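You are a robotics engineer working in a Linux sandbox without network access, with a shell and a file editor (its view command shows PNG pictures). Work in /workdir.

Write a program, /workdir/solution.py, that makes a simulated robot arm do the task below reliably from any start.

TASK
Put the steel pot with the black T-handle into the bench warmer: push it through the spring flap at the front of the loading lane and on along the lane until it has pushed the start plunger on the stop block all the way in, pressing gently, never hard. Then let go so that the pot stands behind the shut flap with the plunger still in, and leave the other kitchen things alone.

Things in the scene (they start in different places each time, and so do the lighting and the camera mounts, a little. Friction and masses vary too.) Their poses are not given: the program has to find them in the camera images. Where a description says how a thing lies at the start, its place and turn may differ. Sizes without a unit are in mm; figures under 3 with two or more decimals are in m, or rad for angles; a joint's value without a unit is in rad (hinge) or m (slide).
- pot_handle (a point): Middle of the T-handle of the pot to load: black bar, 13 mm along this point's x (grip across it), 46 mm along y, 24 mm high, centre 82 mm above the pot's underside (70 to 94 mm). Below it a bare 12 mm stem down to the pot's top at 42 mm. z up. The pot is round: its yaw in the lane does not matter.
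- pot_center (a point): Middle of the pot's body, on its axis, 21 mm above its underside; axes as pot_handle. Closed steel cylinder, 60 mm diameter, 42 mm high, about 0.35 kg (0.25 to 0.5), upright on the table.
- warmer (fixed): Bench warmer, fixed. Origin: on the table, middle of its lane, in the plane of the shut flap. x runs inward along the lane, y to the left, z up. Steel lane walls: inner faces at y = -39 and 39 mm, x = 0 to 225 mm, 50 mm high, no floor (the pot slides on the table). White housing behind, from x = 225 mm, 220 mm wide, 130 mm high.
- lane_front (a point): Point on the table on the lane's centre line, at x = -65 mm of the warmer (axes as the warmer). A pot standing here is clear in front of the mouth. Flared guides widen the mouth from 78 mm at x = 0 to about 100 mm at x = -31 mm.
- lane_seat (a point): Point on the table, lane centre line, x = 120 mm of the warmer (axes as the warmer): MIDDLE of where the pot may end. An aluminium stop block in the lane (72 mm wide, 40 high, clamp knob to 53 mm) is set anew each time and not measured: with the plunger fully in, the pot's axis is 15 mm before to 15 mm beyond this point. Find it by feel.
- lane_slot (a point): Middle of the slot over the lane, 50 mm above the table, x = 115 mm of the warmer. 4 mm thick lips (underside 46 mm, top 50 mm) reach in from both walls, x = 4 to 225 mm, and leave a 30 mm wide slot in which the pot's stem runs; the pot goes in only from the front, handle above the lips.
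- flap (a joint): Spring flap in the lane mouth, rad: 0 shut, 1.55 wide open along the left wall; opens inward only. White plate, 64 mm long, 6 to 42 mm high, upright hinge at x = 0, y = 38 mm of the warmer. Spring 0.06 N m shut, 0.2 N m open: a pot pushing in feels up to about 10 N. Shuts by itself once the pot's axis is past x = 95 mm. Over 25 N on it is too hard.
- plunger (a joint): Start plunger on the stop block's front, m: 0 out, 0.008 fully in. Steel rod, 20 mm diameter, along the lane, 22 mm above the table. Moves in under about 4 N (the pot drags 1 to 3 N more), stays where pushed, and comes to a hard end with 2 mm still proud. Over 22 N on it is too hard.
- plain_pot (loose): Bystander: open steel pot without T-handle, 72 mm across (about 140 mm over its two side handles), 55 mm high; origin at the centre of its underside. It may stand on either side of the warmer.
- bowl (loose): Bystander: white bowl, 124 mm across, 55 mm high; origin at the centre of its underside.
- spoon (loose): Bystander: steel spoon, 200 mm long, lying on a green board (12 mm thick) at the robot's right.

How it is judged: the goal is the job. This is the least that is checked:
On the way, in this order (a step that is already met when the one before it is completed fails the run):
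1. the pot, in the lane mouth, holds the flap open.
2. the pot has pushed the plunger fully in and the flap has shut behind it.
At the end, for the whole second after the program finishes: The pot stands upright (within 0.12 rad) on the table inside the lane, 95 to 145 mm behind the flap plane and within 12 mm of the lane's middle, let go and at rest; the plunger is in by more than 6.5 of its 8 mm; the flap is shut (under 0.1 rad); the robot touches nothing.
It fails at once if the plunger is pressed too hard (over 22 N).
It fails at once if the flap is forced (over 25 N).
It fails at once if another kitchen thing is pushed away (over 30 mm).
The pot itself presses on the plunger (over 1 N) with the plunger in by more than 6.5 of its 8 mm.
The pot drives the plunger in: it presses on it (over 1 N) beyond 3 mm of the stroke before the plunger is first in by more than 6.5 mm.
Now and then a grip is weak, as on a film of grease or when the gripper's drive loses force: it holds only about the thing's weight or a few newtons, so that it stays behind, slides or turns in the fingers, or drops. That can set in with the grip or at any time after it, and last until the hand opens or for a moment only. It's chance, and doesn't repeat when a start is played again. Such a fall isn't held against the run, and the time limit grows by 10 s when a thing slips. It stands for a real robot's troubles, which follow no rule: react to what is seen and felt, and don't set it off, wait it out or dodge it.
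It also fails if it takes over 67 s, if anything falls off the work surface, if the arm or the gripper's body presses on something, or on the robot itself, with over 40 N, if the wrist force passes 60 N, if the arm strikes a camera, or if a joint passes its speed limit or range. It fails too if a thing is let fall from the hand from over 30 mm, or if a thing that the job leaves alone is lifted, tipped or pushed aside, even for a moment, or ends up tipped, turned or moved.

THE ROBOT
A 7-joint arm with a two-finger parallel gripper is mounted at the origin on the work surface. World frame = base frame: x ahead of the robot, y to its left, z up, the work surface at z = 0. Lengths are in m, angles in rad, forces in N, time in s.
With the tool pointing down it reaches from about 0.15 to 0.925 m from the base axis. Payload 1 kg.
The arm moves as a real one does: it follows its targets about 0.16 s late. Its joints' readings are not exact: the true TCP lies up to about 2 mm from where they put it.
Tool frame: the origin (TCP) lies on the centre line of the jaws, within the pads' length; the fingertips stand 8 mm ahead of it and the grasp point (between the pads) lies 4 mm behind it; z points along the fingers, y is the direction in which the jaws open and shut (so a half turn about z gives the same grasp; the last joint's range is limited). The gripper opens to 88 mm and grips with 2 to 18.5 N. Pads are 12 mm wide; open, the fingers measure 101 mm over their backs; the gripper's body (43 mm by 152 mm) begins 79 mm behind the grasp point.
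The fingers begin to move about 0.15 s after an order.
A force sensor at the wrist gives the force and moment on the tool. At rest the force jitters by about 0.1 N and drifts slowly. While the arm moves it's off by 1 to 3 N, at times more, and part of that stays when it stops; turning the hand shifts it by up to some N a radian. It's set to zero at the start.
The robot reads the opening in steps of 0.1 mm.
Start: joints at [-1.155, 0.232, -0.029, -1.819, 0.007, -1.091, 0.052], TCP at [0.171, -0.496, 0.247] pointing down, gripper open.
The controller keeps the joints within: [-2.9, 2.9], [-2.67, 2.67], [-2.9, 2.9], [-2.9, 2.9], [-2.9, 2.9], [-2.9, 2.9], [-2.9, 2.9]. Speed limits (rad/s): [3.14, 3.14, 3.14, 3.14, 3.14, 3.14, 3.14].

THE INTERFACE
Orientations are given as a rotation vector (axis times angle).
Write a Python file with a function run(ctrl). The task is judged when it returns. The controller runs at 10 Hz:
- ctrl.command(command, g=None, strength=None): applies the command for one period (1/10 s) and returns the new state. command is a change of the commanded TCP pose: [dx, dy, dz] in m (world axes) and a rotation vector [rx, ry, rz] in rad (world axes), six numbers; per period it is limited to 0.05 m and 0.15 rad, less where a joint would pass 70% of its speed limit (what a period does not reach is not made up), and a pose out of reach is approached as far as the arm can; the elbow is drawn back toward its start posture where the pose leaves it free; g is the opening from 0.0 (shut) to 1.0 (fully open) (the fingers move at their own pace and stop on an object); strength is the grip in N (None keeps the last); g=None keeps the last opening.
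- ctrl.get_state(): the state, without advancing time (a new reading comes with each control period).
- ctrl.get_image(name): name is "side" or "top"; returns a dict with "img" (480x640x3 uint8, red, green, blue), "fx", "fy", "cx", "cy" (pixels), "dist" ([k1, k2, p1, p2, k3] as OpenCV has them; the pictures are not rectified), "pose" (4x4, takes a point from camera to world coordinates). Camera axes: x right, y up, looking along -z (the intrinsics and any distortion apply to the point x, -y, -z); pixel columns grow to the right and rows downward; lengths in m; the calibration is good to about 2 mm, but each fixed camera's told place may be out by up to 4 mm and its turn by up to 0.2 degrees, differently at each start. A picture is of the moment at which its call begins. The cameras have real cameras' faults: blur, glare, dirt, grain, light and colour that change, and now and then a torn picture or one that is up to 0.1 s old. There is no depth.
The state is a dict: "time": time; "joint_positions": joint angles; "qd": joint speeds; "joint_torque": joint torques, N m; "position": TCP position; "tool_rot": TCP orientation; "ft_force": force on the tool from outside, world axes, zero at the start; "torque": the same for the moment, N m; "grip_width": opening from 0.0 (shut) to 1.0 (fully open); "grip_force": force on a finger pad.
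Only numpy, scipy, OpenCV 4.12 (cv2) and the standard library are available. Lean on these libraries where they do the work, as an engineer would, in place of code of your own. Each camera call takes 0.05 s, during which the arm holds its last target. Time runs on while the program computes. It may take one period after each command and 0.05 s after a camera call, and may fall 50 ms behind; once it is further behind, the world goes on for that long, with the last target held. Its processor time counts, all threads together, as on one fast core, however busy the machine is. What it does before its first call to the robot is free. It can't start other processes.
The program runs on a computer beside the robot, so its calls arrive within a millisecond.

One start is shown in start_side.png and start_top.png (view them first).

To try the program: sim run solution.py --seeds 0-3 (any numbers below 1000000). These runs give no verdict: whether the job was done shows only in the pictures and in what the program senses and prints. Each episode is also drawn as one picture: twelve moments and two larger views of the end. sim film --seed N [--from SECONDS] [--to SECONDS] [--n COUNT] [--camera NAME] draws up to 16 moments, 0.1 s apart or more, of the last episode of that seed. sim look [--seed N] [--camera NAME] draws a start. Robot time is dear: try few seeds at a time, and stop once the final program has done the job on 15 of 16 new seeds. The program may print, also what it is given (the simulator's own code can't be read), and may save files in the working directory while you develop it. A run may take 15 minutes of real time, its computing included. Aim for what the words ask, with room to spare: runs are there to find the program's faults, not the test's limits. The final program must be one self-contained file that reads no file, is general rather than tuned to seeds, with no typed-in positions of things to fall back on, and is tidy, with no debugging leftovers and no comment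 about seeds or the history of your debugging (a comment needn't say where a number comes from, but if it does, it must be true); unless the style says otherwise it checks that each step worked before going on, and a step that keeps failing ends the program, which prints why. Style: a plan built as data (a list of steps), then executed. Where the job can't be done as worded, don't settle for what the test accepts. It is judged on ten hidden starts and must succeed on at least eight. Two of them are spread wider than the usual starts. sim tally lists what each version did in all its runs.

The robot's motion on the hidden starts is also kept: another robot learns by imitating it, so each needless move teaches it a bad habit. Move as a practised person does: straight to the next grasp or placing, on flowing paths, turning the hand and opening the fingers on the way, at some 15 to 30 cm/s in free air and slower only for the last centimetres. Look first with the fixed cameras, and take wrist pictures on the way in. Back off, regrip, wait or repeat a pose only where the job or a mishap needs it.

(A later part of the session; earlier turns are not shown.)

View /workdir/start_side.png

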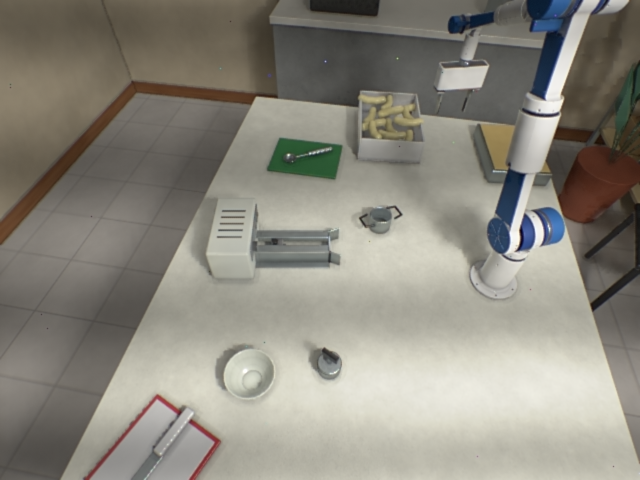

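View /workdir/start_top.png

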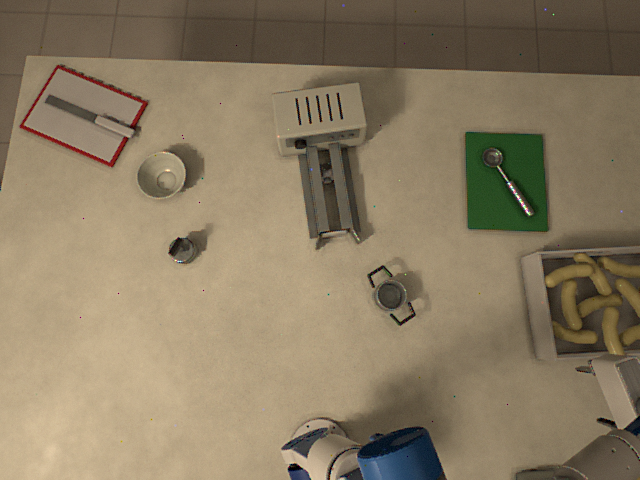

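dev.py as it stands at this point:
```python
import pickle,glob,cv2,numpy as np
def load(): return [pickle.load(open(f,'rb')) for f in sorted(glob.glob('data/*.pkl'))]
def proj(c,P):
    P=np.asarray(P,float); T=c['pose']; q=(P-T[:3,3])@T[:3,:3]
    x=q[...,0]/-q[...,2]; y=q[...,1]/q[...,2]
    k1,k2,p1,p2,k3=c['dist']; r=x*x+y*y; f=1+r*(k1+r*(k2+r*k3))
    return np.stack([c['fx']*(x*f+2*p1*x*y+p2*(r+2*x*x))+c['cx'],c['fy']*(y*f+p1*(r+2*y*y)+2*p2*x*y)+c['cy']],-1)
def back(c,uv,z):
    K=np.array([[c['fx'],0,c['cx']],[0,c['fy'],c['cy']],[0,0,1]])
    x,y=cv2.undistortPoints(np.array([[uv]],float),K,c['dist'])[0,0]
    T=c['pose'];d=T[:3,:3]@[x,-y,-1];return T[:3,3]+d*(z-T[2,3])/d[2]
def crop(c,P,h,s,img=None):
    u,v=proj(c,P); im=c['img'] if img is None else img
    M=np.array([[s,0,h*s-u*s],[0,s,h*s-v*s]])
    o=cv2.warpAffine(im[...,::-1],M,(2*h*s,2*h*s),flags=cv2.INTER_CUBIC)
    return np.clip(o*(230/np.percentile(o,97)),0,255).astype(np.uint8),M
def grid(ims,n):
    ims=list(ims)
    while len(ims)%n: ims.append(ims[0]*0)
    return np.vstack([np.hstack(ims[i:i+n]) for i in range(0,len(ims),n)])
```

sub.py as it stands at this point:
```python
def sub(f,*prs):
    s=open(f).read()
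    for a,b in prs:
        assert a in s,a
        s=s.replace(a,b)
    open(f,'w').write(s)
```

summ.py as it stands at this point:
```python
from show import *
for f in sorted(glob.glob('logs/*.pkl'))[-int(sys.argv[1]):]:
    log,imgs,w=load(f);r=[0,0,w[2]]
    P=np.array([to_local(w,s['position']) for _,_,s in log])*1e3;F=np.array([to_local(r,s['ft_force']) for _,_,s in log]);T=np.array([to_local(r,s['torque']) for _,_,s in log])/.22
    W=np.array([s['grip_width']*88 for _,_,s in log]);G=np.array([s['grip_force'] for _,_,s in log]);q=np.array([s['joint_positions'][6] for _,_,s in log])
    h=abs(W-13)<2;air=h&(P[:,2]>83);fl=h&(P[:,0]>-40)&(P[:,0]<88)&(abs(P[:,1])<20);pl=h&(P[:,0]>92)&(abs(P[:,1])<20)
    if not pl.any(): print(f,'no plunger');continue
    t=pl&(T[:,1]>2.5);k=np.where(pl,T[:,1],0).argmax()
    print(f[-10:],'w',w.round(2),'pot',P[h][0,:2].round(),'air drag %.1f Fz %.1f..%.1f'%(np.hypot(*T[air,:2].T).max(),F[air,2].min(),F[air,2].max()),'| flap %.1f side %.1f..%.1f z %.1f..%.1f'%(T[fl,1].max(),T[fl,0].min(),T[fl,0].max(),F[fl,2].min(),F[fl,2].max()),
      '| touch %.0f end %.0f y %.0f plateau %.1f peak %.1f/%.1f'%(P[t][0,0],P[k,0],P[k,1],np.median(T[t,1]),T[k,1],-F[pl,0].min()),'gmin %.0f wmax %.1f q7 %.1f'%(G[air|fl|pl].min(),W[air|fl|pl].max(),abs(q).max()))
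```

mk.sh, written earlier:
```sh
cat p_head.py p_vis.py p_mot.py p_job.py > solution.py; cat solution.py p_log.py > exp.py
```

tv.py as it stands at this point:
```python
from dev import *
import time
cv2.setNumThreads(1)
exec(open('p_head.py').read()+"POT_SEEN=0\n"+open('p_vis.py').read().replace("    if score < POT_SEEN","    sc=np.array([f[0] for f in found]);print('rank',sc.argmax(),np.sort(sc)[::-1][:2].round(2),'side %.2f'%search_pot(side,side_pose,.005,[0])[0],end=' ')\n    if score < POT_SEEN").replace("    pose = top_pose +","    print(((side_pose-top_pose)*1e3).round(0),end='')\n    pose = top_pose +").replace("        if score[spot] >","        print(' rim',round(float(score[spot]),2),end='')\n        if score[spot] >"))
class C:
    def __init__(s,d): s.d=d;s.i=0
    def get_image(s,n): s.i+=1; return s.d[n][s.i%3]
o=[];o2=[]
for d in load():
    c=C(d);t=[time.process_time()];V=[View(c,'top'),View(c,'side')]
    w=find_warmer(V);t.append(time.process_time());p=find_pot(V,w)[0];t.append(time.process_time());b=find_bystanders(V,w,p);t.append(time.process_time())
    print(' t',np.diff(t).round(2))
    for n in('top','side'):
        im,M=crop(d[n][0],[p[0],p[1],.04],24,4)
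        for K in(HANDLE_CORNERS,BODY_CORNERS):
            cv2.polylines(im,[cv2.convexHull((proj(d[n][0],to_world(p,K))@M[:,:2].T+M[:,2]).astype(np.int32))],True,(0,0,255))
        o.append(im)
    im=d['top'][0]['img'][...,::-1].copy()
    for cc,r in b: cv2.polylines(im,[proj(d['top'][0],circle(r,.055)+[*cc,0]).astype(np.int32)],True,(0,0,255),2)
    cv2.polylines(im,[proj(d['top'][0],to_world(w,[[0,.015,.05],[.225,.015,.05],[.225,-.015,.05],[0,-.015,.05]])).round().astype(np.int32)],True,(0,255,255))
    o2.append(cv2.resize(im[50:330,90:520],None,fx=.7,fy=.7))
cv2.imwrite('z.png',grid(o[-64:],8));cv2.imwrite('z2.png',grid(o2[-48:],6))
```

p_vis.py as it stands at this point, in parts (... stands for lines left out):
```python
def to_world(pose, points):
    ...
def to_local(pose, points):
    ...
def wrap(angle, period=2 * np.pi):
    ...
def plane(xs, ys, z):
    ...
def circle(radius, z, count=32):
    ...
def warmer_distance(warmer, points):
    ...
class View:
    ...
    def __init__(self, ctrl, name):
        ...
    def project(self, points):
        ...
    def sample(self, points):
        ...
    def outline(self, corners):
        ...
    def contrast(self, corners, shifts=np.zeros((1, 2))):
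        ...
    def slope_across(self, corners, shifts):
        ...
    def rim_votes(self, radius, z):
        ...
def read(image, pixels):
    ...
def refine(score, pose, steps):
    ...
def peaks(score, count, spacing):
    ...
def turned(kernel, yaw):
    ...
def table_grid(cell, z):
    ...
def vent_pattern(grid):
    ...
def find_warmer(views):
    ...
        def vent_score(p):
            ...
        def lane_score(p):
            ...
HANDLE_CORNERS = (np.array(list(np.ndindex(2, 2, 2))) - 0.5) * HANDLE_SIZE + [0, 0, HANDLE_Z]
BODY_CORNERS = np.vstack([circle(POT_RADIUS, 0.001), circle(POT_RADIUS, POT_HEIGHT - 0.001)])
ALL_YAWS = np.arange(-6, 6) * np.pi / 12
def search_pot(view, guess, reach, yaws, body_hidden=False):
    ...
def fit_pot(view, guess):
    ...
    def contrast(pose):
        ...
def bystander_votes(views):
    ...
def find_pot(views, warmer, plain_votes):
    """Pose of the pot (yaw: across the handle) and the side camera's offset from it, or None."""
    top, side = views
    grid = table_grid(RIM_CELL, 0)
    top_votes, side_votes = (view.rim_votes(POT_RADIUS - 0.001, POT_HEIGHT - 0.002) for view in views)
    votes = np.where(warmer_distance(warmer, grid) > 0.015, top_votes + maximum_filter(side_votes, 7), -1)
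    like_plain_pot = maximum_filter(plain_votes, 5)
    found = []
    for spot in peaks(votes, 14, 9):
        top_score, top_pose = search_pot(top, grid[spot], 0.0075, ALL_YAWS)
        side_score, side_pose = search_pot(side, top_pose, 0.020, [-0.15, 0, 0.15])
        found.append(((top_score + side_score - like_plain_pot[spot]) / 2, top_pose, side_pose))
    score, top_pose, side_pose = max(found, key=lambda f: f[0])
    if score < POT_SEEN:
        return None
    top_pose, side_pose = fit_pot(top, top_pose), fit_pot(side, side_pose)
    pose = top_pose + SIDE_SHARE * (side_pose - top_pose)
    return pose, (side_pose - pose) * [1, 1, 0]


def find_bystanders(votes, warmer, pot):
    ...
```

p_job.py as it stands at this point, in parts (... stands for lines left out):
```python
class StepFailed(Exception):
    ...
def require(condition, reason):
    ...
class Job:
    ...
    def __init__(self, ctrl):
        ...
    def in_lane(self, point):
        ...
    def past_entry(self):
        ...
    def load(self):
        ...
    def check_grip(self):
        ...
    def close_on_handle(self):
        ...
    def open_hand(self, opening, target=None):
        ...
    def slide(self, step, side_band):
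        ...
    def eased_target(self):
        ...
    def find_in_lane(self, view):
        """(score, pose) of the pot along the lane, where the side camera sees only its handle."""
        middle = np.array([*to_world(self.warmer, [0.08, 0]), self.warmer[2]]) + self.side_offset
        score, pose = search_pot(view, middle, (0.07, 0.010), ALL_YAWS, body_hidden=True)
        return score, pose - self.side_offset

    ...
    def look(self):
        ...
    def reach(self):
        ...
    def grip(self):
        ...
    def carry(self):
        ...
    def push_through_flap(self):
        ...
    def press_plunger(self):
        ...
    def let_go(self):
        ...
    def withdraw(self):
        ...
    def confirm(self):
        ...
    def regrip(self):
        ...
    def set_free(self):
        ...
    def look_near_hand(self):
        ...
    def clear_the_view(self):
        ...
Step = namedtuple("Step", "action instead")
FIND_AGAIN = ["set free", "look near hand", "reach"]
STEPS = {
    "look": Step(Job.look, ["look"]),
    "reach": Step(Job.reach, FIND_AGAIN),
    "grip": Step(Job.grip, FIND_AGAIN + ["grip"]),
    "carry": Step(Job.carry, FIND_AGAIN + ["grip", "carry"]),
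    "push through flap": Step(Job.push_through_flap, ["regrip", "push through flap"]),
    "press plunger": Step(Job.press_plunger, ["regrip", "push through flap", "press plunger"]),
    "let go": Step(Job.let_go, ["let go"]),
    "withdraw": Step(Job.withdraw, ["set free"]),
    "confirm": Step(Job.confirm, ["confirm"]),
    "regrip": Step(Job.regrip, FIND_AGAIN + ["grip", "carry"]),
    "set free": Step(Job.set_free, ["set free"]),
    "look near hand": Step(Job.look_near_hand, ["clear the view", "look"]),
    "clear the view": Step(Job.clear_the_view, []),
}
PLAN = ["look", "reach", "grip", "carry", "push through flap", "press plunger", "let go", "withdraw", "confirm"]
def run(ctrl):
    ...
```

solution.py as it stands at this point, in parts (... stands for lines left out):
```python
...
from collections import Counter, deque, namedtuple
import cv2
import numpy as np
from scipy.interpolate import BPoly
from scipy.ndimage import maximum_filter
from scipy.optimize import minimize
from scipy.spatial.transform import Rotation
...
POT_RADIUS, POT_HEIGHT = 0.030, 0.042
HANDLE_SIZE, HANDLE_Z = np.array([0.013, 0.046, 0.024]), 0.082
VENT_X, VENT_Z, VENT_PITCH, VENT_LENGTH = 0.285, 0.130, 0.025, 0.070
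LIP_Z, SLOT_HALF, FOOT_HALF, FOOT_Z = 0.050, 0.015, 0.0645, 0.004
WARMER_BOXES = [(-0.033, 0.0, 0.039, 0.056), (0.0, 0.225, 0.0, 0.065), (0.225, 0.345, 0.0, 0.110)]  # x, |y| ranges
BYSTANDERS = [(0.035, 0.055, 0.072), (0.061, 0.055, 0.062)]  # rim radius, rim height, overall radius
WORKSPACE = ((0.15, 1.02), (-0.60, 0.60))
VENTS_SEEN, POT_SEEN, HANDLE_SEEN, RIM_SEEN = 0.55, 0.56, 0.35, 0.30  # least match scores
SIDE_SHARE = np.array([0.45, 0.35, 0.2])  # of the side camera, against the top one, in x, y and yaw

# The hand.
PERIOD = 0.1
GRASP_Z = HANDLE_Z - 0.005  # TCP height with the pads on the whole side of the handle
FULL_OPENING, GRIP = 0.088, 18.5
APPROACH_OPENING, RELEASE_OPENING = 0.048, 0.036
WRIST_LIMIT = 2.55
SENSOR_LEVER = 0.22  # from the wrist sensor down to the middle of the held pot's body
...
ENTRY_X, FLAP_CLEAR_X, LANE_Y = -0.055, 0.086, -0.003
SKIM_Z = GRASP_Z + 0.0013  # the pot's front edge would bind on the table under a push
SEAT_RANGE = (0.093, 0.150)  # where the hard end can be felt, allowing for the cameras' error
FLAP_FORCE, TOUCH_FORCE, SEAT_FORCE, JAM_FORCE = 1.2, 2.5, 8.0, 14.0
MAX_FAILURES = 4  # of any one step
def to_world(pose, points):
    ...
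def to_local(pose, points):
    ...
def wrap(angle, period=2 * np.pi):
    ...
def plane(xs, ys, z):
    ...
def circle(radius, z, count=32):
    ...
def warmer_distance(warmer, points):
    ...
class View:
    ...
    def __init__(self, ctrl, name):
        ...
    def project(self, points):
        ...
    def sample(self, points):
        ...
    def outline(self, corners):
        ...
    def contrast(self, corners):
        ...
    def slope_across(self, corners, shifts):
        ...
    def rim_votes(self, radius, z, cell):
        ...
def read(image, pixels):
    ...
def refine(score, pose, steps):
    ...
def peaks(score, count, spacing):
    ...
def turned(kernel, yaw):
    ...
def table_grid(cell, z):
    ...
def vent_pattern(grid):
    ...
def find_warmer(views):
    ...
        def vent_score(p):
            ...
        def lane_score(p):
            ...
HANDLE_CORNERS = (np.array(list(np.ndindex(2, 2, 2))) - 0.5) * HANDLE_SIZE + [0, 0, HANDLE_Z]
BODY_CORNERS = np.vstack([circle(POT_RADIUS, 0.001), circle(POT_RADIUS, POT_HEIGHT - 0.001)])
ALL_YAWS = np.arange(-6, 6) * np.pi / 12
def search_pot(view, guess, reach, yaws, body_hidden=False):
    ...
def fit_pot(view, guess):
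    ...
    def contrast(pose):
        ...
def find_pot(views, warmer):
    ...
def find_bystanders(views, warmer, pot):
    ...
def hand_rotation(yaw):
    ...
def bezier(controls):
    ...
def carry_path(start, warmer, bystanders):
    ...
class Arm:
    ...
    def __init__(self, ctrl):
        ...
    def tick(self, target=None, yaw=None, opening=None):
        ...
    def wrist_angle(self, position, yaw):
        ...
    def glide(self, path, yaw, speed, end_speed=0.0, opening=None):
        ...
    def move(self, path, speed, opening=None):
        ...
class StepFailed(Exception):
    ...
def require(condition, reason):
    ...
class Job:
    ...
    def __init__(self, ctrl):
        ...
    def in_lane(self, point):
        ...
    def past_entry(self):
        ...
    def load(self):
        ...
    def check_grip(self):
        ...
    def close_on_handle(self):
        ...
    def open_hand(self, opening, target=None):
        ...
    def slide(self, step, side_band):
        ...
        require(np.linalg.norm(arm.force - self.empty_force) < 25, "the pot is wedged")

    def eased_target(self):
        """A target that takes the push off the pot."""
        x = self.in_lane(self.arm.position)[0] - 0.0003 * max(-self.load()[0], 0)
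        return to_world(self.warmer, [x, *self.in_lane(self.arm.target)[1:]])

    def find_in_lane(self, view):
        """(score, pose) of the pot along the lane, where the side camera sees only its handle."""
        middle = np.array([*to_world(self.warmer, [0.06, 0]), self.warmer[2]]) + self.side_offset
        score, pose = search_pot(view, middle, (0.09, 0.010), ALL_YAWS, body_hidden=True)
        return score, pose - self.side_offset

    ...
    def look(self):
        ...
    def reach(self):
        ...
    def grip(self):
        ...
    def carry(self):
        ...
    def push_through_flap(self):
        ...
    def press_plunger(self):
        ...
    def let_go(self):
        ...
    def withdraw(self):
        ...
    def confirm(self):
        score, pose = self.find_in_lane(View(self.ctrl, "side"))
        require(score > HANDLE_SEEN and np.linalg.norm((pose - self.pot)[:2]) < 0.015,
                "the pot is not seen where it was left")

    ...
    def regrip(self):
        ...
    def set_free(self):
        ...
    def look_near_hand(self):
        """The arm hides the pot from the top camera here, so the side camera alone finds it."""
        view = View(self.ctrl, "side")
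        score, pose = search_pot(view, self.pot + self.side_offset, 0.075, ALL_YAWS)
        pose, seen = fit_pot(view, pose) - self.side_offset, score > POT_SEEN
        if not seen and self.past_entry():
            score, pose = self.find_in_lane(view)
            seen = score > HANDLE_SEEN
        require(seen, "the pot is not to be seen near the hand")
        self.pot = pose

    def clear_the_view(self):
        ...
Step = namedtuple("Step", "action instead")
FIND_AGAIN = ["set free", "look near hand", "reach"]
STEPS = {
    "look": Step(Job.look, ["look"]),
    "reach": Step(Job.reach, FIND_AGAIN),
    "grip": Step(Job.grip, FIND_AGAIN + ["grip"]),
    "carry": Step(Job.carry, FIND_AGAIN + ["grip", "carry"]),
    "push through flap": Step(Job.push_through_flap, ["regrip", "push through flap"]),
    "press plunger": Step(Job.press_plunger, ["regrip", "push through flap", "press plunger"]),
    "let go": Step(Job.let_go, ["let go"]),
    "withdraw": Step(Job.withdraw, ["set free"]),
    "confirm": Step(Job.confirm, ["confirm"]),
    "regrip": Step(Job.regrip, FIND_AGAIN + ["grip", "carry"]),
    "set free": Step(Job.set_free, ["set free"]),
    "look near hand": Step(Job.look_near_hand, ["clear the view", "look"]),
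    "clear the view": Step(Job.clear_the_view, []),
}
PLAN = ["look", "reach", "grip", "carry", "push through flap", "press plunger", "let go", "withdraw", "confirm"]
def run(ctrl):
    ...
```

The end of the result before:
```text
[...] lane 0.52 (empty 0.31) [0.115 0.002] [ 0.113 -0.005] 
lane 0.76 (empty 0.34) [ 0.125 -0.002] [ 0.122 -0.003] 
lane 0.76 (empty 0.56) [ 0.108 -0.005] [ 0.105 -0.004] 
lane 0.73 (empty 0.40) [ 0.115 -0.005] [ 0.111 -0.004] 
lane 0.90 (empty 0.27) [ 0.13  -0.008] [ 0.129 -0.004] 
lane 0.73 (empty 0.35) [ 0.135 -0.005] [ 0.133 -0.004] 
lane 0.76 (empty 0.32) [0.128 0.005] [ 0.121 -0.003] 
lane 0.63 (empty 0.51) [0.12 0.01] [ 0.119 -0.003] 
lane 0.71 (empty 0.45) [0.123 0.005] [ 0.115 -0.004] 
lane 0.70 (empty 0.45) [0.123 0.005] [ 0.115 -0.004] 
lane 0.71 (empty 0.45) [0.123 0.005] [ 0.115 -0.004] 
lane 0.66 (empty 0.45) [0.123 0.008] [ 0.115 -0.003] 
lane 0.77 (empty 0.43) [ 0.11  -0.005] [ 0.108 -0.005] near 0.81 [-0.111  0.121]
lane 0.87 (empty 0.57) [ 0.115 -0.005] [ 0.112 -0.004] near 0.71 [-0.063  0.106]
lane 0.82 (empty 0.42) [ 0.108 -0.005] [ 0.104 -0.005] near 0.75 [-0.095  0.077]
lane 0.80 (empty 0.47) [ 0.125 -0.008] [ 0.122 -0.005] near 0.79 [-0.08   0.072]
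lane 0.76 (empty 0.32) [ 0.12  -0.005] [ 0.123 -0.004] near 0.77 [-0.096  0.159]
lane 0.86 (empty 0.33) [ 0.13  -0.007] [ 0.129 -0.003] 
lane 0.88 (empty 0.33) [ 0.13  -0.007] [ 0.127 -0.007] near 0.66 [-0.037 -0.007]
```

```bash
cd /workdir; cat > tv3.py <<'E'
from dev import *
exec(open('p_head.py').read()+"POT_SEEN=0\n"+open('p_vis.py').read().replace("        found.append(((top","        FO.append((top_score,side_score,like_plain_pot[spot],top_votes[spot],maximum_filter(side_votes,7)[spot],maximum_filter(R[0],3)[spot],*top_pose[:2]))\n        found.append(((top"))
class C:
    def __init__(s,d): s.d=d;s.i=0
    def get_image(s,n): s.i+=1; return s.d[n][s.i%3]
A=[]
for i,d in enumerate(load()):
    FO=[];c=C(d);V=[View(c,'top'),View(c,'side')];w=find_warmer(V);R=bystander_votes(V);p=find_pot(V,w,R[0])[0];F=np.array(FO)
    A.append((F,np.linalg.norm(F[:,-2:]-p[:2],axis=1)<.03))
for n,f in dict(base=lambda t,s,p,a,b,q:(t+s)/2,side=lambda t,s,p,a,b,q:s,top=lambda t,s,p,a,b,q:t,quarter=lambda t,s,p,a,b,q:(t+s)/2-p/4,hinge35=lambda t,s,p,a,b,q:(t+s)/2-.5*np.maximum(p-.35,0),hinge4=lambda t,s,p,a,b,q:(t+s)/2-np.maximum(p-.4,0),hinge4h=lambda t,s,p,a,b,q:(t+s)/2-.6*np.maximum(p-.4,0),mix=lambda t,s,p,a,b,q:(t+2*s)/3-.6*np.maximum(p-.4,0)).items():
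    T=np.array([f(*F[m,:6].T).max() for F,m in A]);O=np.array([f(*F[~m,:6].T).max() for F,m in A]);print(n,np.sort(T-O)[:4].round(2),T.min().round(2),O.max().round(2))
E
python3 tv3.py
```

```text
base [0.06 0.08 0.09 0.1 ] 0.65 0.71
side [0.16 0.2  0.25 0.26] 0.68 0.65
top [-0.19 -0.14 -0.14 -0.13] 0.55 0.85
quarter [0.14 0.16 0.16 0.17] 0.55 0.55
hinge35 [0.2  0.2  0.2  0.21] 0.64 0.6
hinge4 [0.23 0.23 0.23 0.23] 0.64 0.61
hinge4h [0.19 0.21 0.21 0.22] 0.65 0.62
mix [0.26 0.26 0.26 0.27] 0.67 0.58
```

```bash
cd /workdir; python3 - <<'E'
from sub import sub
sub('p_vis.py',("like_plain_pot = maximum_filter(plain_votes, 5)","like_plain_pot = 0.6 * np.maximum(maximum_filter(plain_votes, 5) - 0.4, 0)"),
("        found.append(((top_score + side_score - like_plain_pot[spot]) / 2,","        found.append(((top_score + 2 * side_score) / 3 - like_plain_pot[spot],"))
sub('p_head.py',("0.55, 0.56, 0.35, 0.30","0.55, 0.58, 0.45, 0.30"))
sub('p_job.py',("def find_in_lane(self, view):","def find_in_lane(self, view, reach):"),
('of the pot along the lane, where the side camera sees only its handle.','of the pot near where it was left in the lane, where only its handle shows.'),
("[0.08, 0]), self","[self.in_lane(self.pot)[0], 0]), self"),("(0.07, 0.010)","(reach, 0.010)"),
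('self.find_in_lane(View(self.ctrl, "side"))','self.find_in_lane(View(self.ctrl, "side"), 0.015)'),("self.find_in_lane(view)","self.find_in_lane(view, 0.04)"),
('''score, pose = self.find_in_lane(View''','''score, _ = self.find_in_lane(View'''),
('''score > HANDLE_SEEN and np.linalg.norm((pose - self.pot)[:2]) < 0.015,
                "the''','''score > HANDLE_SEEN, "the'''))
E
sh mk.sh; cat solution.py
sed 's/^        require(self.warmer is not None, "the warmer.*/&\n        self.warmer[:2] += [0.006, 0.012]/' exp.py > ia.py; sed 's/^        require(self.warmer is not None, "the warmer.*/&\n        self.warmer[:2] -= [0.006, 0.012]/' exp.py > ib.py
sim run ia.py --seeds 3 | grep -v drawn;sim run ib.py --seeds 3 | grep -v drawn; python3 summ.py 2
```

```bash
cd /workdir; sim run exp.py --seeds 124-125 | grep -v drawn; python3 summ.py 2
```

```text
"""Load the T-handle pot into the bench warmer and press the start plunger with it.

The two fixed cameras give the poses of the warmer, the pot and the bystanders. The
hand takes the pot across its handle, carries it low round to the lane mouth, turned
so that the jaws lie along the lane, and pushes it in by feel. The job is the list
PLAN at the end of the file; run() executes it.
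"""
from collections import Counter, deque, namedtuple

import cv2
import numpy as np
from scipy.interpolate import BPoly
from scipy.ndimage import maximum_filter
from scipy.optimize import minimize
from scipy.spatial.transform import Rotation

# Shapes of things (m). Lane coordinates are those of the warmer.
POT_RADIUS, POT_HEIGHT = 0.030, 0.042
HANDLE_SIZE, HANDLE_Z = np.array([0.013, 0.046, 0.024]), 0.082
VENT_X, VENT_Z, VENT_PITCH, VENT_LENGTH = 0.285, 0.130, 0.025, 0.070
LIP_Z, SLOT_HALF, FOOT_HALF, FOOT_Z = 0.050, 0.015, 0.0645, 0.004
WARMER_BOXES = [(-0.033, 0.0, 0.039, 0.056), (0.0, 0.225, 0.0, 0.065), (0.225, 0.345, 0.0, 0.110)]  # x, |y| ranges
BYSTANDERS = [(0.035, 0.055, 0.072), (0.061, 0.055, 0.062)]  # rim radius, rim height, overall radius
WORKSPACE = ((0.15, 1.02), (-0.60, 0.60))
RIM_CELL = 0.003
VENTS_SEEN, POT_SEEN, HANDLE_SEEN, RIM_SEEN = 0.55, 0.58, 0.45, 0.30  # least match scores
SIDE_SHARE = np.array([0.45, 0.35, 0.2])  # of the side camera, against the top one, in x, y and yaw

# The hand.
PERIOD = 0.1
GRASP_Z = HANDLE_Z - 0.005  # TCP height with the pads on the whole side of the handle
FULL_OPENING, GRIP = 0.088, 18.5
APPROACH_OPENING, RELEASE_OPENING = 0.048, 0.036
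WRIST_LIMIT = 2.55
SENSOR_LEVER = 0.22  # from the wrist sensor down to the middle of the held pot's body

# The way through the lane. The line of travel is a little to the right, away from the flap's hinge.
ENTRY_X, FLAP_CLEAR_X, LANE_Y = -0.055, 0.086, -0.003
SKIM_Z = GRASP_Z + 0.0013  # the pot's front edge would bind on the table under a push
SEAT_RANGE = (0.093, 0.150)  # where the hard end can be felt, allowing for the cameras' error
FLAP_FORCE, TOUCH_FORCE, SEAT_FORCE, JAM_FORCE = 1.2, 2.5, 8.0, 14.0
MAX_FAILURES = 4  # of any one step


# ---------------------------------------------------------------- geometry

def to_world(pose, points):
    """Points given in the frame of a planar pose (x, y, yaw), in world coordinates."""
    c, s = np.cos(pose[2]), np.sin(pose[2])
    out = np.array(points, float)
    out[..., :2] = out[..., :2] @ np.array([[c, s], [-s, c]]) + pose[:2]
    return out


def to_local(pose, points):
    c, s = np.cos(pose[2]), np.sin(pose[2])
    out = np.array(points, float)
    out[..., :2] = (out[..., :2] - pose[:2]) @ np.array([[c, -s], [s, c]])
    return out


def wrap(angle, period=2 * np.pi):
    return (angle + period / 2) % period - period / 2


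def plane(xs, ys, z):
    x, y = np.meshgrid(xs, ys, indexing="ij")
    return np.stack([x, y, np.full_like(x, z)], -1)


def circle(radius, z, count=32):
    a = np.linspace(0, 2 * np.pi, count, endpoint=False)
    return np.stack([radius * np.cos(a), radius * np.sin(a), np.full(count, z)], -1)


def warmer_distance(warmer, points):
    """Distance in the table plane from world points to the warmer's footprint."""
    p = to_local(warmer, points)
    x, y = p[..., 0], np.abs(p[..., 1])
    return np.min([np.hypot(x - np.clip(x, x0, x1), y - np.clip(y, y0, y1))
                   for x0, x1, y0, y1 in WARMER_BOXES], axis=0)


# ---------------------------------------------------------------- vision

class View:
    """Log brightness from one camera, and the direction of its slope, which faint edges show
    as well as strong ones. The median of three pictures drops a torn one."""

    def __init__(self, ctrl, name):
        shots = [ctrl.get_image(name) for _ in range(3)]
        a, b, c = (cv2.cvtColor(s["img"], cv2.COLOR_RGB2GRAY) for s in shots)
        median = np.maximum(np.minimum(a, b), np.minimum(np.maximum(a, b), c))
        self.image = cv2.GaussianBlur(np.log(median.astype(np.float32) + 8), (0, 0), 0.6)
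        du, dv = cv2.Sobel(self.image, -1, 1, 0), cv2.Sobel(self.image, -1, 0, 1)
        size = np.sqrt(du * du + dv * dv + 0.2 ** 2)
        self.slope = du / size, dv / size
        self.camera = shots[0]

    def project(self, points):
        """Pixels of world points (cv2.projectPoints is too slow for whole grids)."""
        cam = self.camera
        pose = np.asarray(cam["pose"])
        q = (points - pose[:3, 3]) @ pose[:3, :3]
        x, y = -q[..., 0] / q[..., 2], q[..., 1] / q[..., 2]
        k1, k2, p1, p2, k3 = cam["dist"]
        r = x * x + y * y
        radial = 1 + r * (k1 + r * (k2 + r * k3))
        u = x * radial + 2 * p1 * x * y + p2 * (r + 2 * x * x)
        v = y * radial + 2 * p2 * x * y + p1 * (r + 2 * y * y)
        return np.stack([cam["fx"] * u + cam["cx"], cam["fy"] * v + cam["cy"]], -1)

    def sample(self, points):
        return read(self.image, self.project(points))

    def outline(self, corners):
        """Pixels evenly spread round the outline of a convex body, and its outward normals there."""
        hull = cv2.convexHull(self.project(corners).astype(np.float32))[:, 0]
        sides = np.diff(hull, axis=0, append=hull[:1])
        lengths = np.linalg.norm(sides, axis=1)
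        ends = np.cumsum(lengths)
        along = (np.arange(40) + 0.5) / 40 * ends[-1]
        k = np.searchsorted(ends, along)
        tangent = sides[k] / lengths[k, None]
        return hull[k] + tangent * (along - ends[k] + lengths[k])[:, None], tangent[:, ::-1] * [1, -1]

    def contrast(self, corners, shifts=np.zeros((1, 2))):
        """Brightness outside minus inside, round an outline that is moved by each of the pixel shifts."""
        pixels, normals = self.outline(corners)
        pixels = pixels + shifts[:, None]
        return read(self.image, pixels + 1.1 * normals) - read(self.image, pixels - 1.1 * normals)

    def slope_across(self, corners, shifts):
        """The slope's direction, outward and along an outline that is moved by each of the pixel shifts."""
        pixels, normals = self.outline(corners)
        du, dv = (read(part, pixels + shifts[:, None]) for part in self.slope)
        return du * normals[:, 0] + dv * normals[:, 1], du * normals[:, 1] - dv * normals[:, 0]

    def rim_votes(self, radius, z):
        """For each cell of the table grid, how much of a level circle round it shows as an edge."""
        reach = int(radius / RIM_CELL) + 3
        span = np.arange(-reach, reach + 1) * RIM_CELL
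        offset = span[:, None] + 1j * span
        ring = np.exp(-0.5 * ((np.abs(offset) - radius) / RIM_CELL) ** 2)
        ring = ring / ring.sum() * np.exp(2j * np.angle(offset))
        picture = self.sample(table_grid(RIM_CELL, z))
        slope = cv2.Sobel(picture, -1, 0, 1) + 1j * cv2.Sobel(picture, -1, 1, 0)
        edge = slope ** 2 / (np.abs(slope) ** 2 + 0.05)  # doubled angle: either polarity counts
        return cv2.filter2D(edge.real, -1, ring.real) + cv2.filter2D(edge.imag, -1, ring.imag)


def read(image, pixels):
    grid = pixels.reshape(-1, pixels.shape[-2], 2).astype(np.float32)
    values = cv2.remap(image, grid, None, cv2.INTER_LINEAR, borderMode=cv2.BORDER_REPLICATE)
    return values.reshape(pixels.shape[:-1])


def refine(score, pose, steps):
    """Local maximum of score(pose): (pose, score)."""
    simplex = np.vstack([pose, pose + np.diag(steps)])
    fit = minimize(lambda p: -score(p), pose, method="Nelder-Mead",
                   options=dict(initial_simplex=simplex, xatol=5e-4, fatol=5e-4, maxfev=120))
    return fit.x, -fit.fun


def peaks(score, count, spacing):
    """Row and column of the highest local maxima of a score map."""
    rows, cols = np.nonzero(score == maximum_filter(score, spacing))
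    best = np.argsort(-score[rows, cols])[:count]
    return list(zip(rows[best], cols[best]))


def turned(kernel, yaw):
    """A square kernel (rows along x, columns along y) turned by yaw about its middle."""
    n = len(kernel)
    matrix = cv2.getRotationMatrix2D(((n - 1) / 2, (n - 1) / 2), np.degrees(yaw), 1)
    return cv2.warpAffine(kernel.astype(np.float32), matrix, (n, n))


def table_grid(cell, z):
    return plane(np.arange(*WORKSPACE[0], cell), np.arange(*WORKSPACE[1], cell), z)


def vent_pattern(grid):
    """The five dark vents on the housing's top, about their middle."""
    x, y = grid[..., 0], grid[..., 1]
    across = sum(np.exp(-0.5 * ((y - k * VENT_PITCH) / 0.003) ** 2) for k in range(-2, 3))
    return -across / (1 + np.exp((np.abs(x) - VENT_LENGTH / 2) / 0.0015))


def find_warmer(views):
    """Pose of the warmer, or None: the vents find it, the lane's edges sharpen the fit."""
    cell = 0.004
    grid, span = table_grid(cell, VENT_Z), np.arange(-18, 19) * cell
    picture = -cv2.morphologyEx(views[0].sample(grid), cv2.MORPH_BLACKHAT, np.ones((5, 5)))  # thin dark lines only
    pattern = vent_pattern(plane(span, span, 0))
    guesses = []
    for yaw in np.arange(-1.0, 1.01, 0.1):
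        match = cv2.matchTemplate(picture, turned(pattern, yaw), cv2.TM_CCOEFF_NORMED)
        _, best, _, (col, row) = cv2.minMaxLoc(match)
        guesses.append((best, *grid[row + 18, col + 18, :2], yaw))
    vents = np.array(max(guesses)[1:])

    patch = plane(np.arange(-0.044, 0.045, 0.002), np.arange(-0.068, 0.069, 0.002), VENT_Z)
    pattern = vent_pattern(patch).ravel()
    xs = np.linspace(0.01, 0.13, 25) - VENT_X
    edges = [(SLOT_HALF, LIP_Z), (-SLOT_HALF, LIP_Z), (FOOT_HALF, FOOT_Z), (-FOOT_HALF, FOOT_Z)]
    outer, inner = (np.array([[(x, y + np.sign(y) * d, z) for x in xs] for y, z in edges])
                    for d in (0.0025, -0.0025))
    poses = []
    for view, seen in zip(views, (slice(None), slice(2, 3))):  # from the side, only the near foot is crisp
        def vent_score(p):
            return np.corrcoef(view.sample(to_world(p, patch)).ravel(), pattern)[0, 1]

        def lane_score(p):
            step = view.sample(to_world(p, outer[seen])) - view.sample(to_world(p, inner[seen]))
            return vent_score(p) + 0.3 * np.tanh(step / 0.4).mean()

        nearby = [vents + [dx, dy, 0] for dx in (-0.012, 0, 0.012) for dy in np.arange(-4, 5) * 0.003]
        pose, _ = refine(vent_score, max(nearby, key=vent_score), [0.003, 0.002, 0.03])
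        pose = max((np.r_[to_world(pose, [0, k * VENT_PITCH]), pose[2]] for k in (-1, 0, 1)), key=vent_score)
        if vent_score(pose) > VENTS_SEEN:
            vents, _ = refine(lane_score, pose, [0.001, 0.001, 0.005])
            poses.append(np.r_[to_world(vents, [-VENT_X, 0]), vents[2]])
    return poses[0] + SIDE_SHARE * (poses[-1] - poses[0]) if poses else None


HANDLE_CORNERS = (np.array(list(np.ndindex(2, 2, 2))) - 0.5) * HANDLE_SIZE + [0, 0, HANDLE_Z]
BODY_CORNERS = np.vstack([circle(POT_RADIUS, 0.001), circle(POT_RADIUS, POT_HEIGHT - 0.001)])
ALL_YAWS = np.arange(-6, 6) * np.pi / 12


def search_pot(view, guess, reach, yaws, body_hidden=False):
    """Best (score, pose) of an upright pot on a grid that reaches so far along a guessed pose's x and y.

    The score, at most 1, tells how well the edges follow the outlines of the dark handle and of the body.
    """
    xs, ys = (np.arange(-r, r + 1e-6, 0.0025) for r in np.broadcast_to(reach, 2))
    moves = to_world([0, 0, guess[2]], plane(xs, ys, 0).reshape(-1, 3))
    centre = np.array([guess[0], guess[1], HANDLE_Z])
    shifts = view.project(centre + moves) - view.project(centre)
    handles = [to_world(guess + [0, 0, yaw], HANDLE_CORNERS) for yaw in yaws]
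    scores = np.array([view.slope_across(handle, shifts)[0].mean(1) for handle in handles])
    if body_hidden:  # then the handle must stand out all round
        scores *= [np.tanh(view.contrast(handle, shifts) / 0.1).mean(1) for handle in handles]
    else:
        outward, along = view.slope_across(to_world(guess, BODY_CORNERS), shifts)
        scores = (scores + (outward ** 2 - along ** 2).mean(1)) / 2
    i, k = np.unravel_index(scores.argmax(), scores.shape)
    return scores[i, k], guess + moves[k] + [0, 0, yaws[i]]


def fit_pot(view, guess):
    """The pose near a guess at which the pot's outlines have the most contrast."""
    def contrast(pose):
        handle, body = (view.contrast(to_world(pose, part)) for part in (HANDLE_CORNERS, BODY_CORNERS))
        return 0.6 * np.tanh(handle / 0.25).mean() + 0.4 * np.tanh(np.abs(body) / 0.2).mean()

    return refine(contrast, guess, [0.0015, 0.0015, 0.06])[0]


def bystander_votes(views):
    """For the plain pot and the bowl, maps of how well both cameras show its rim round each table cell."""
    return [np.min([maximum_filter(view.rim_votes(radius, z), 5) for view in views], axis=0)
            for radius, z, _ in BYSTANDERS]


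def find_pot(views, warmer, plain_votes):
    """Pose of the pot (yaw: across the handle) and the side camera's offset from it, or None."""
    top, side = views
    grid = table_grid(RIM_CELL, 0)
    top_votes, side_votes = (view.rim_votes(POT_RADIUS - 0.001, POT_HEIGHT - 0.002) for view in views)
    votes = np.where(warmer_distance(warmer, grid) > 0.015, top_votes + maximum_filter(side_votes, 7), -1)
    like_plain_pot = 0.6 * np.maximum(maximum_filter(plain_votes, 5) - 0.4, 0)
    found = []
    for spot in peaks(votes, 14, 9):
        top_score, top_pose = search_pot(top, grid[spot], 0.0075, ALL_YAWS)
        side_score, side_pose = search_pot(side, top_pose, 0.020, [-0.15, 0, 0.15])
        found.append(((top_score + 2 * side_score) / 3 - like_plain_pot[spot], top_pose, side_pose))
    score, top_pose, side_pose = max(found, key=lambda f: f[0])
    if score < POT_SEEN:
        return None
    top_pose, side_pose = fit_pot(top, top_pose), fit_pot(side, side_pose)
    pose = top_pose + SIDE_SHARE * (side_pose - top_pose)
    return pose, (side_pose - pose) * [1, 1, 0]


def find_bystanders(votes, warmer, pot):
    """Centre and overall radius of the plain pot and of the bowl."""
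    grid, found = table_grid(RIM_CELL, 0)[..., :2], []
    room = np.minimum(warmer_distance(warmer, grid), np.linalg.norm(grid - pot[:2], axis=-1) - POT_RADIUS)
    for vote, (rim_radius, _, radius) in zip(votes, BYSTANDERS):
        score = np.where(room > rim_radius, vote, 0)
        spot = np.unravel_index(score.argmax(), score.shape)
        if score[spot] > RIM_SEEN:
            found.append((grid[spot], radius))
    return found


# ---------------------------------------------------------------- motion

def hand_rotation(yaw):
    """Tool pointing down, with the jaws opening along the given yaw."""
    c, s = np.cos(yaw), np.sin(yaw)
    return Rotation.from_matrix([[-s, c, 0], [c, s, 0], [0, 0, -1]])


def bezier(controls):
    """Points along a Bezier curve (or along several, if each control point is a stack of points)."""
    return BPoly(np.array(controls, float)[:, None], [0, 1])(np.linspace(0, 1, 120))


def carry_path(start, warmer, bystanders):
    """Shortest clear curve for the held pot that runs into the lane mouth along the lane.

    It stays low, so that a slipping pot lands upright, unless the only way is over something.
< truncated lines 317-362 >
...inv()).as_rotvec()]
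        self.state = self.ctrl.command(change, None if opening is None else opening / FULL_OPENING, GRIP)
        self.target, self.rotation = target, rotation
        self.trail.append(self.position)

    def wrist_angle(self, position, yaw):
        """About where the last joint would be with the hand there."""
        swing = np.arctan2(position[1], position[0]) - np.arctan2(self.target[1], self.target[0])
        return self.state["joint_positions"][6] - (yaw - self.yaw - swing)

    def glide(self, path, yaw, speed, end_speed=0.0, opening=None):
        """Follow a path smoothly, turning the hand on the way; yields after each period."""
        steps = np.diff(path, axis=0)
        lengths = np.maximum(np.linalg.norm(steps, axis=1), 1e-9)
        bend = np.linalg.norm(np.gradient(steps / lengths[:, None], axis=0), axis=1) / lengths
        v = np.r_[0, np.clip(np.sqrt(0.5 / (bend[1:] + 1e-6)), 0.04, speed), end_speed]
        for i, length in enumerate(lengths):
            v[i + 1] = min(v[i + 1], np.sqrt(v[i] ** 2 + 2 * 0.6 * length))
        for i, length in reversed(list(enumerate(lengths))):
            v[i] = min(v[i], np.sqrt(v[i + 1] ** 2 + 2 * 0.35 * length))
        times = np.r_[0, np.cumsum(2 * lengths / (v[1:] + v[:-1]))]
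        start_yaw = self.yaw
        count = int(np.ceil(max(times[-1], 1.4 * abs(yaw - start_yaw)) / PERIOD))
        for share in np.arange(1, count + 1) / count:
            u = min(share / 0.85, 1)
            self.tick([np.interp(share * times[-1], times, axis) for axis in path.T],
                      start_yaw + (yaw - start_yaw) * u * u * (3 - 2 * u), opening)
            yield

    def move(self, path, speed, opening=None):
        for _ in self.glide(path, self.yaw, speed, opening=opening):
            pass


# ---------------------------------------------------------------- the steps

class StepFailed(Exception):
    pass


def require(condition, reason):
    if not condition:
        raise StepFailed(reason)


class Job:
    """What is known of the scene, and one method per step. A step that did not work raises StepFailed."""

    def __init__(self, ctrl):
        self.ctrl, self.arm = ctrl, Arm(ctrl)
        self.lookout = self.arm.target.copy()  # the start, where the arm hides nothing
        self.warmer = self.pot = self.side_offset = self.lane_yaw = None
        self.bystanders = []
        self.empty_force, self.empty_moment = np.zeros(3), np.zeros(3)
        self.skim_z, self.flap_felt = SKIM_Z, False
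        self.touch_x = np.inf  # where in the lane the plunger was first felt

    # Sensing and small moves that the steps share.

    def in_lane(self, point):
        return to_local(self.warmer, point)

    def past_entry(self):
        x, y, _ = self.in_lane(self.arm.target)
        return x > ENTRY_X and abs(y) < 0.02

    def load(self):
        """Force on the held pot in lane axes. The level part is taken from the wrist's
        moment, which is far less disturbed by the arm's motion than the force is."""
        moment = self.arm.moment - self.empty_moment
        force = [-moment[1] / SENSOR_LEVER, moment[0] / SENSOR_LEVER, self.arm.force[2] - self.empty_force[2]]
        return to_local([0, 0, self.warmer[2]], force)

    def check_grip(self):
        excess = self.arm.width - HANDLE_SIZE[0]
        require(excess > -0.002, "the handle is not between the fingers")
        require(excess < 0.002, "the handle is askew between the fingers")

    def close_on_handle(self):
        """Shut the fingers until they stop; returns the wrist readings taken meanwhile."""
        arm, readings = self.arm, []
        for _ in range(12):
            before = arm.width
            arm.tick(opening=0)
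            readings.append(np.r_[arm.force, arm.moment])
            if before < RELEASE_OPENING - 0.008 and abs(arm.width - before) < 0.0003:
                break
        self.check_grip()
        self.skim_z = SKIM_Z
        return readings

    def open_hand(self, opening, target=None):
        for _ in range(10):
            self.arm.tick(target, opening=opening)
            if self.arm.width > opening - 0.008:
                return
        raise StepFailed("the fingers do not open")

    def slide(self, step, side_band):
        """One period along the lane, giving way to the walls, the lips and the table."""
        arm, (_, side, up) = self.arm, self.load()
        x, y, _ = self.in_lane(arm.target)
        y += np.clip(0.0003 * (side - np.clip(side, *side_band)), -0.001, 0.001)
        self.skim_z += np.clip(0.0001 * (up - np.clip(up, -7.0, 0.5)), -0.0005, 0.0005)
        turn = np.clip(wrap(self.warmer[2] - arm.yaw, np.pi), -0.08, 0.08)
        arm.tick(to_world(self.warmer, [x + step, y, self.skim_z]), arm.yaw + turn)
        self.check_grip()
        require(abs(self.skim_z - SKIM_Z) < 0.004, "the handle has slid in the fingers")
        require(np.linalg.norm(arm.force - self.empty_force) < 25, "the pot is wedged")

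    def eased_target(self):
        """A target that takes the push off the pot."""
        x = self.in_lane(self.arm.position)[0] - 0.0003 * max(-self.load()[0], 0)
        return to_world(self.warmer, [x, *self.in_lane(self.arm.target)[1:]])

    def find_in_lane(self, view, reach):
        """(score, pose) of the pot near where it was left in the lane, where only its handle shows."""
        middle = np.array([*to_world(self.warmer, [self.in_lane(self.pot)[0], 0]), self.warmer[2]]) + self.side_offset
        score, pose = search_pot(view, middle, (reach, 0.010), ALL_YAWS, body_hidden=True)
        return score, pose - self.side_offset

    # The steps of the job.

    def look(self):
        views = [View(self.ctrl, name) for name in ("top", "side")]
        if self.warmer is None:
            self.warmer = find_warmer(views)
        require(self.warmer is not None, "the warmer is not to be seen")
        rims = bystander_votes(views)
        found = find_pot(views, self.warmer, rims[0])
        require(found is not None, "no upright pot with a T-handle is to be seen")
        self.pot, self.side_offset = found
        self.bystanders = find_bystanders(rims, self.warmer, self.pot)

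    def reach(self):
        """Come down over the handle, turned so that the wrist can go on to the lane's direction."""
        arm, grasp = self.arm, np.array([*self.pot[:2], GRASP_Z])
        options = []
        for yaw in arm.yaw + wrap(self.pot[2] - arm.yaw, np.pi) + np.pi * np.array([0, -1, 1]):
            for lane_yaw in yaw + wrap(self.warmer[2] - yaw, np.pi) + np.pi * np.array([0, -1, 1]):
                wrist = max(abs(arm.wrist_angle(grasp, yaw)), abs(arm.wrist_angle(self.warmer, lane_yaw)))
                options.append((wrist > WRIST_LIMIT, abs(yaw - arm.yaw) + 2 * abs(lane_yaw - yaw), yaw, lane_yaw))
        _, _, yaw, self.lane_yaw = min(options)
        start = arm.target
        rise = np.array([0, 0, np.clip(start[2] - GRASP_Z, 0.04, 0.14)])
        middle = [*(start + grasp)[:2] / 2, start[2] - 0.1 * rise[2]]
        path = bezier([start, middle, grasp + rise, grasp + 0.6 * rise, grasp])
        for _ in arm.glide(path, yaw, 0.30, opening=APPROACH_OPENING):
            if arm.position[2] < GRASP_Z + 0.04:
                require(arm.force[2] < 8, "a finger has landed on the handle")
        require(np.linalg.norm(arm.position - grasp) < 0.012, "the hand did not get to the handle")

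    def grip(self):
        before_touch = np.mean(self.close_on_handle()[:2], axis=0)
        self.empty_force, self.empty_moment = before_touch[:3], before_touch[3:]

    def carry(self):
        arm = self.arm
        if self.past_entry():
            return  # taken up again in the lane
        drag, weight = [], []
        for _ in arm.glide(carry_path(arm.target, self.warmer, self.bystanders), self.lane_yaw, 0.22, 0.055):
            self.check_grip()
            load = self.load()
            require(load[2] < 5, "the pot has slid down in the fingers")
            if arm.position[2] > GRASP_Z + 0.006:
                drag.append(np.hypot(*load[:2]))
                weight.append(-load[2])
                require(len(drag) < 2 or min(drag[-2:]) < 1.1, "the pot drags on the table")
                require(len(weight) < 4 or np.mean(weight[-4:]) > 0.6, "the pot's weight has left the hand")

    def push_through_flap(self):
        step = 0.004
        while self.in_lane(self.arm.target)[0] < FLAP_CLEAR_X:
            step = min(step + 0.002, 0.006)
            self.slide(step, side_band=(-5.0, 1.0))
            resistance = -self.load()[0]
            self.flap_felt |= resistance > FLAP_FORCE
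            require(resistance < JAM_FORCE, "the pot sticks in the lane's mouth")
        require(self.flap_felt, "no flap was felt")

    def press_plunger(self):
        """Feel forward to the plunger, then on through its stroke until the force rises at its hard end."""
        x, drag = self.in_lane(self.arm.position)[0], 3.0
        while True:
            past_flap = x > FLAP_CLEAR_X + 0.004
            self.slide(0.0012 if x > self.touch_x - 0.008 else 0.003, side_band=(-1.5 if past_flap else -5.0, 1.0))
            before, x, resistance = x, self.in_lane(self.arm.position)[0], -self.load()[0]
            if x > FLAP_CLEAR_X + 0.002:
                drag = np.clip(resistance, 0, drag)
                if resistance > drag + TOUCH_FORCE:
                    self.touch_x = min(self.touch_x, x)
            if resistance > drag + SEAT_FORCE and x - before < 0.0008:
                break
            require(resistance < JAM_FORCE, "the pot sticks in the lane")
            require(x < SEAT_RANGE[1], "the plunger's hard end was not felt")
        require(x > SEAT_RANGE[0] and x - self.touch_x > 0.005, "the pot has caught short of the plunger's hard end")
        self.pot = np.array([*self.arm.position[:2], self.arm.yaw])

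    def let_go(self):
        self.arm.tick(self.eased_target() - [0, 0, SKIM_Z - GRASP_Z])
        self.open_hand(RELEASE_OPENING)

    def withdraw(self):
        arm = self.arm
        arm.move(bezier([arm.target, arm.target + [0, 0, 0.07]]), 0.2)
        arm.tick()
        require(arm.position[2] > GRASP_Z + 0.05 and np.linalg.norm(self.load()) < 4, "the hand is not free")

    def confirm(self):
        score, _ = self.find_in_lane(View(self.ctrl, "side"), 0.015)
        require(score > HANDLE_SEEN, "the pot is not seen where it was left")

    # Steps for mishaps.

    def regrip(self):
        """Take the handle anew where it is; the part-open fingers keep the flap from driving the pot out."""
        target = self.eased_target()
        self.open_hand(RELEASE_OPENING, target)
        self.arm.tick([*target[:2], GRASP_Z])
        self.close_on_handle()

    def set_free(self):
        """Stop, put the pot down if it still hangs in the hand, open and rise clear of the handle."""
        arm = self.arm
        self.pot = np.array([*arm.trail[0][:2], arm.yaw])  # about where it was last held
        arm.tick((arm.target + arm.position) / 2)
        arm.tick()
        while (arm.target[2] > GRASP_Z + 0.002 and abs(arm.width - HANDLE_SIZE[0]) < 0.002
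               and self.load()[2] < -1.0 and warmer_distance(self.warmer, arm.target) > POT_RADIUS):
            arm.tick(arm.target - [0, 0, min(0.004, arm.target[2] - GRASP_Z)])
        self.open_hand(APPROACH_OPENING)
        arm.move(bezier([arm.target, [*arm.target[:2], max(arm.target[2] + 0.01, GRASP_Z + 0.06)]]), 0.2)

    def look_near_hand(self):
        """The arm hides the pot from the top camera here, so the side camera alone finds it."""
        view = View(self.ctrl, "side")
        score, pose = search_pot(view, self.pot + self.side_offset, 0.075, ALL_YAWS)
        pose, seen = fit_pot(view, pose) - self.side_offset, score > POT_SEEN
        if not seen and self.past_entry():
            score, pose = self.find_in_lane(view, 0.04)
            seen = score > HANDLE_SEEN
        require(seen, "the pot is not to be seen near the hand")
        self.pot = pose

    def clear_the_view(self):
        arm = self.arm
        path = bezier([arm.target, [*arm.target[:2], self.lookout[2]], self.lookout])
        for _ in arm.glide(path, arm.yaw + arm.wrist_angle(self.lookout, arm.yaw), 0.30):
            pass


# ---------------------------------------------------------------- the plan

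# If a step fails, the steps named in `instead` take its place.
Step = namedtuple("Step", "action instead")
FIND_AGAIN = ["set free", "look near hand", "reach"]
STEPS = {
    "look": Step(Job.look, ["look"]),
    "reach": Step(Job.reach, FIND_AGAIN),
    "grip": Step(Job.grip, FIND_AGAIN + ["grip"]),
    "carry": Step(Job.carry, FIND_AGAIN + ["grip", "carry"]),
    "push through flap": Step(Job.push_through_flap, ["regrip", "push through flap"]),
    "press plunger": Step(Job.press_plunger, ["regrip", "push through flap", "press plunger"]),
    "let go": Step(Job.let_go, ["let go"]),
    "withdraw": Step(Job.withdraw, ["set free"]),
    "confirm": Step(Job.confirm, ["confirm"]),
    "regrip": Step(Job.regrip, FIND_AGAIN + ["grip", "carry"]),
    "set free": Step(Job.set_free, ["set free"]),
    "look near hand": Step(Job.look_near_hand, ["clear the view", "look"]),
    "clear the view": Step(Job.clear_the_view, []),
}
PLAN = ["look", "reach", "grip", "carry", "push through flap", "press plunger", "let go", "withdraw", "confirm"]


def run(ctrl):
    job, pending, failures = Job(ctrl), list(PLAN), Counter()
    while pending:
        name = pending.pop(0)
        try:
            STEPS[name].action(job)
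        except StepFailed as reason:
            failures[name] += 1
            print(f"{job.arm.state['time']:.1f} s, '{name}' failed: {reason}")
            if failures[name] >= MAX_FAILURES:
                job.arm.tick(job.arm.position)
                print(f"Giving up: '{name}' keeps failing.")
                return
            pending[:0] = STEPS[name].instead
    print("The pot stands in the warmer with the plunger pressed in.")
seed 3: ran (10.97 s, 0.33 s of it while the program computed)
  peaks (forces smoothed over 0.04 s; joint_speed as a share of its limit): {'wrist_N': 11.08, 'joint_speed': 0.24}
  printed:
    The pot stands in the warmer with the plunger pressed in.
1 run
seed 3: ran (11.2 s, 0.25 s of it while the program computed)
  peaks (forces smoothed over 0.04 s; joint_speed as a share of its limit): {'wrist_N': 10.1, 'joint_speed': 0.23}
  printed:
    The pot stands in the warmer with the plunger pressed in.
1 run
600692.pkl w [ 0.55 -0.06  0.03] pot [ -73. -124.] air drag 0.6 Fz -6.0..-4.4 | flap 9.4 side -6.9..-0.1 z -6.2..2.0 | touch 98 end 107 y 8 plateau 5.8 peak 9.2/9.3 gmin 18 wmax 13.0 q7 1.5
612915.pkl w [ 0.55 -0.06  0.03] pot [ -73. -124.] air drag 0.6 Fz -5.7..-4.0 | flap 7.1 side -0.5..4.5 z -5.9..0.9 | touch 98 end 107 y -11 plateau 6.1 peak 10.2/10.3 gmin 18 wmax 13.1 q7 1.5
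```

```text
seed 124: ran (13.42 s, 0.47 s of it while the program computed)
  peaks (forces smoothed over 0.04 s; joint_speed as a share of its limit): {'wrist_N': 9.81, 'joint_speed': 0.32}
  printed:
    The pot stands in the warmer with the plunger pressed in.
seed 125: ran (11.86 s, 0.21 s of it while the program computed)
  peaks (forces smoothed over 0.04 s; joint_speed as a share of its limit): {'wrist_N': 9.13, 'joint_speed': 0.19}
  printed:
    The pot stands in the warmer with the plunger pressed in.
2 run
628514.pkl w [0.56 0.15 0.1 ] pot [-92.  20.] air drag 0.2 Fz -4.6..-1.6 | flap 5.5 side -4.6..0.3 z -4.0..-1.3 | touch 112 end 121 y -4 plateau 5.9 peak 9.3/10.0 gmin 18 wmax 13.0 q7 1.8
628656.pkl w [ 0.56  0.05 -0.13] pot [ -74. -377.] air drag 0.4 Fz -4.8..-0.7 | flap 4.6 side -4.4..0.3 z -3.4..-1.7 | touch 101 end 110 y -3 plateau 5.2 peak 8.8/9.4 gmin 18 wmax 13.1 q7 1.3
```

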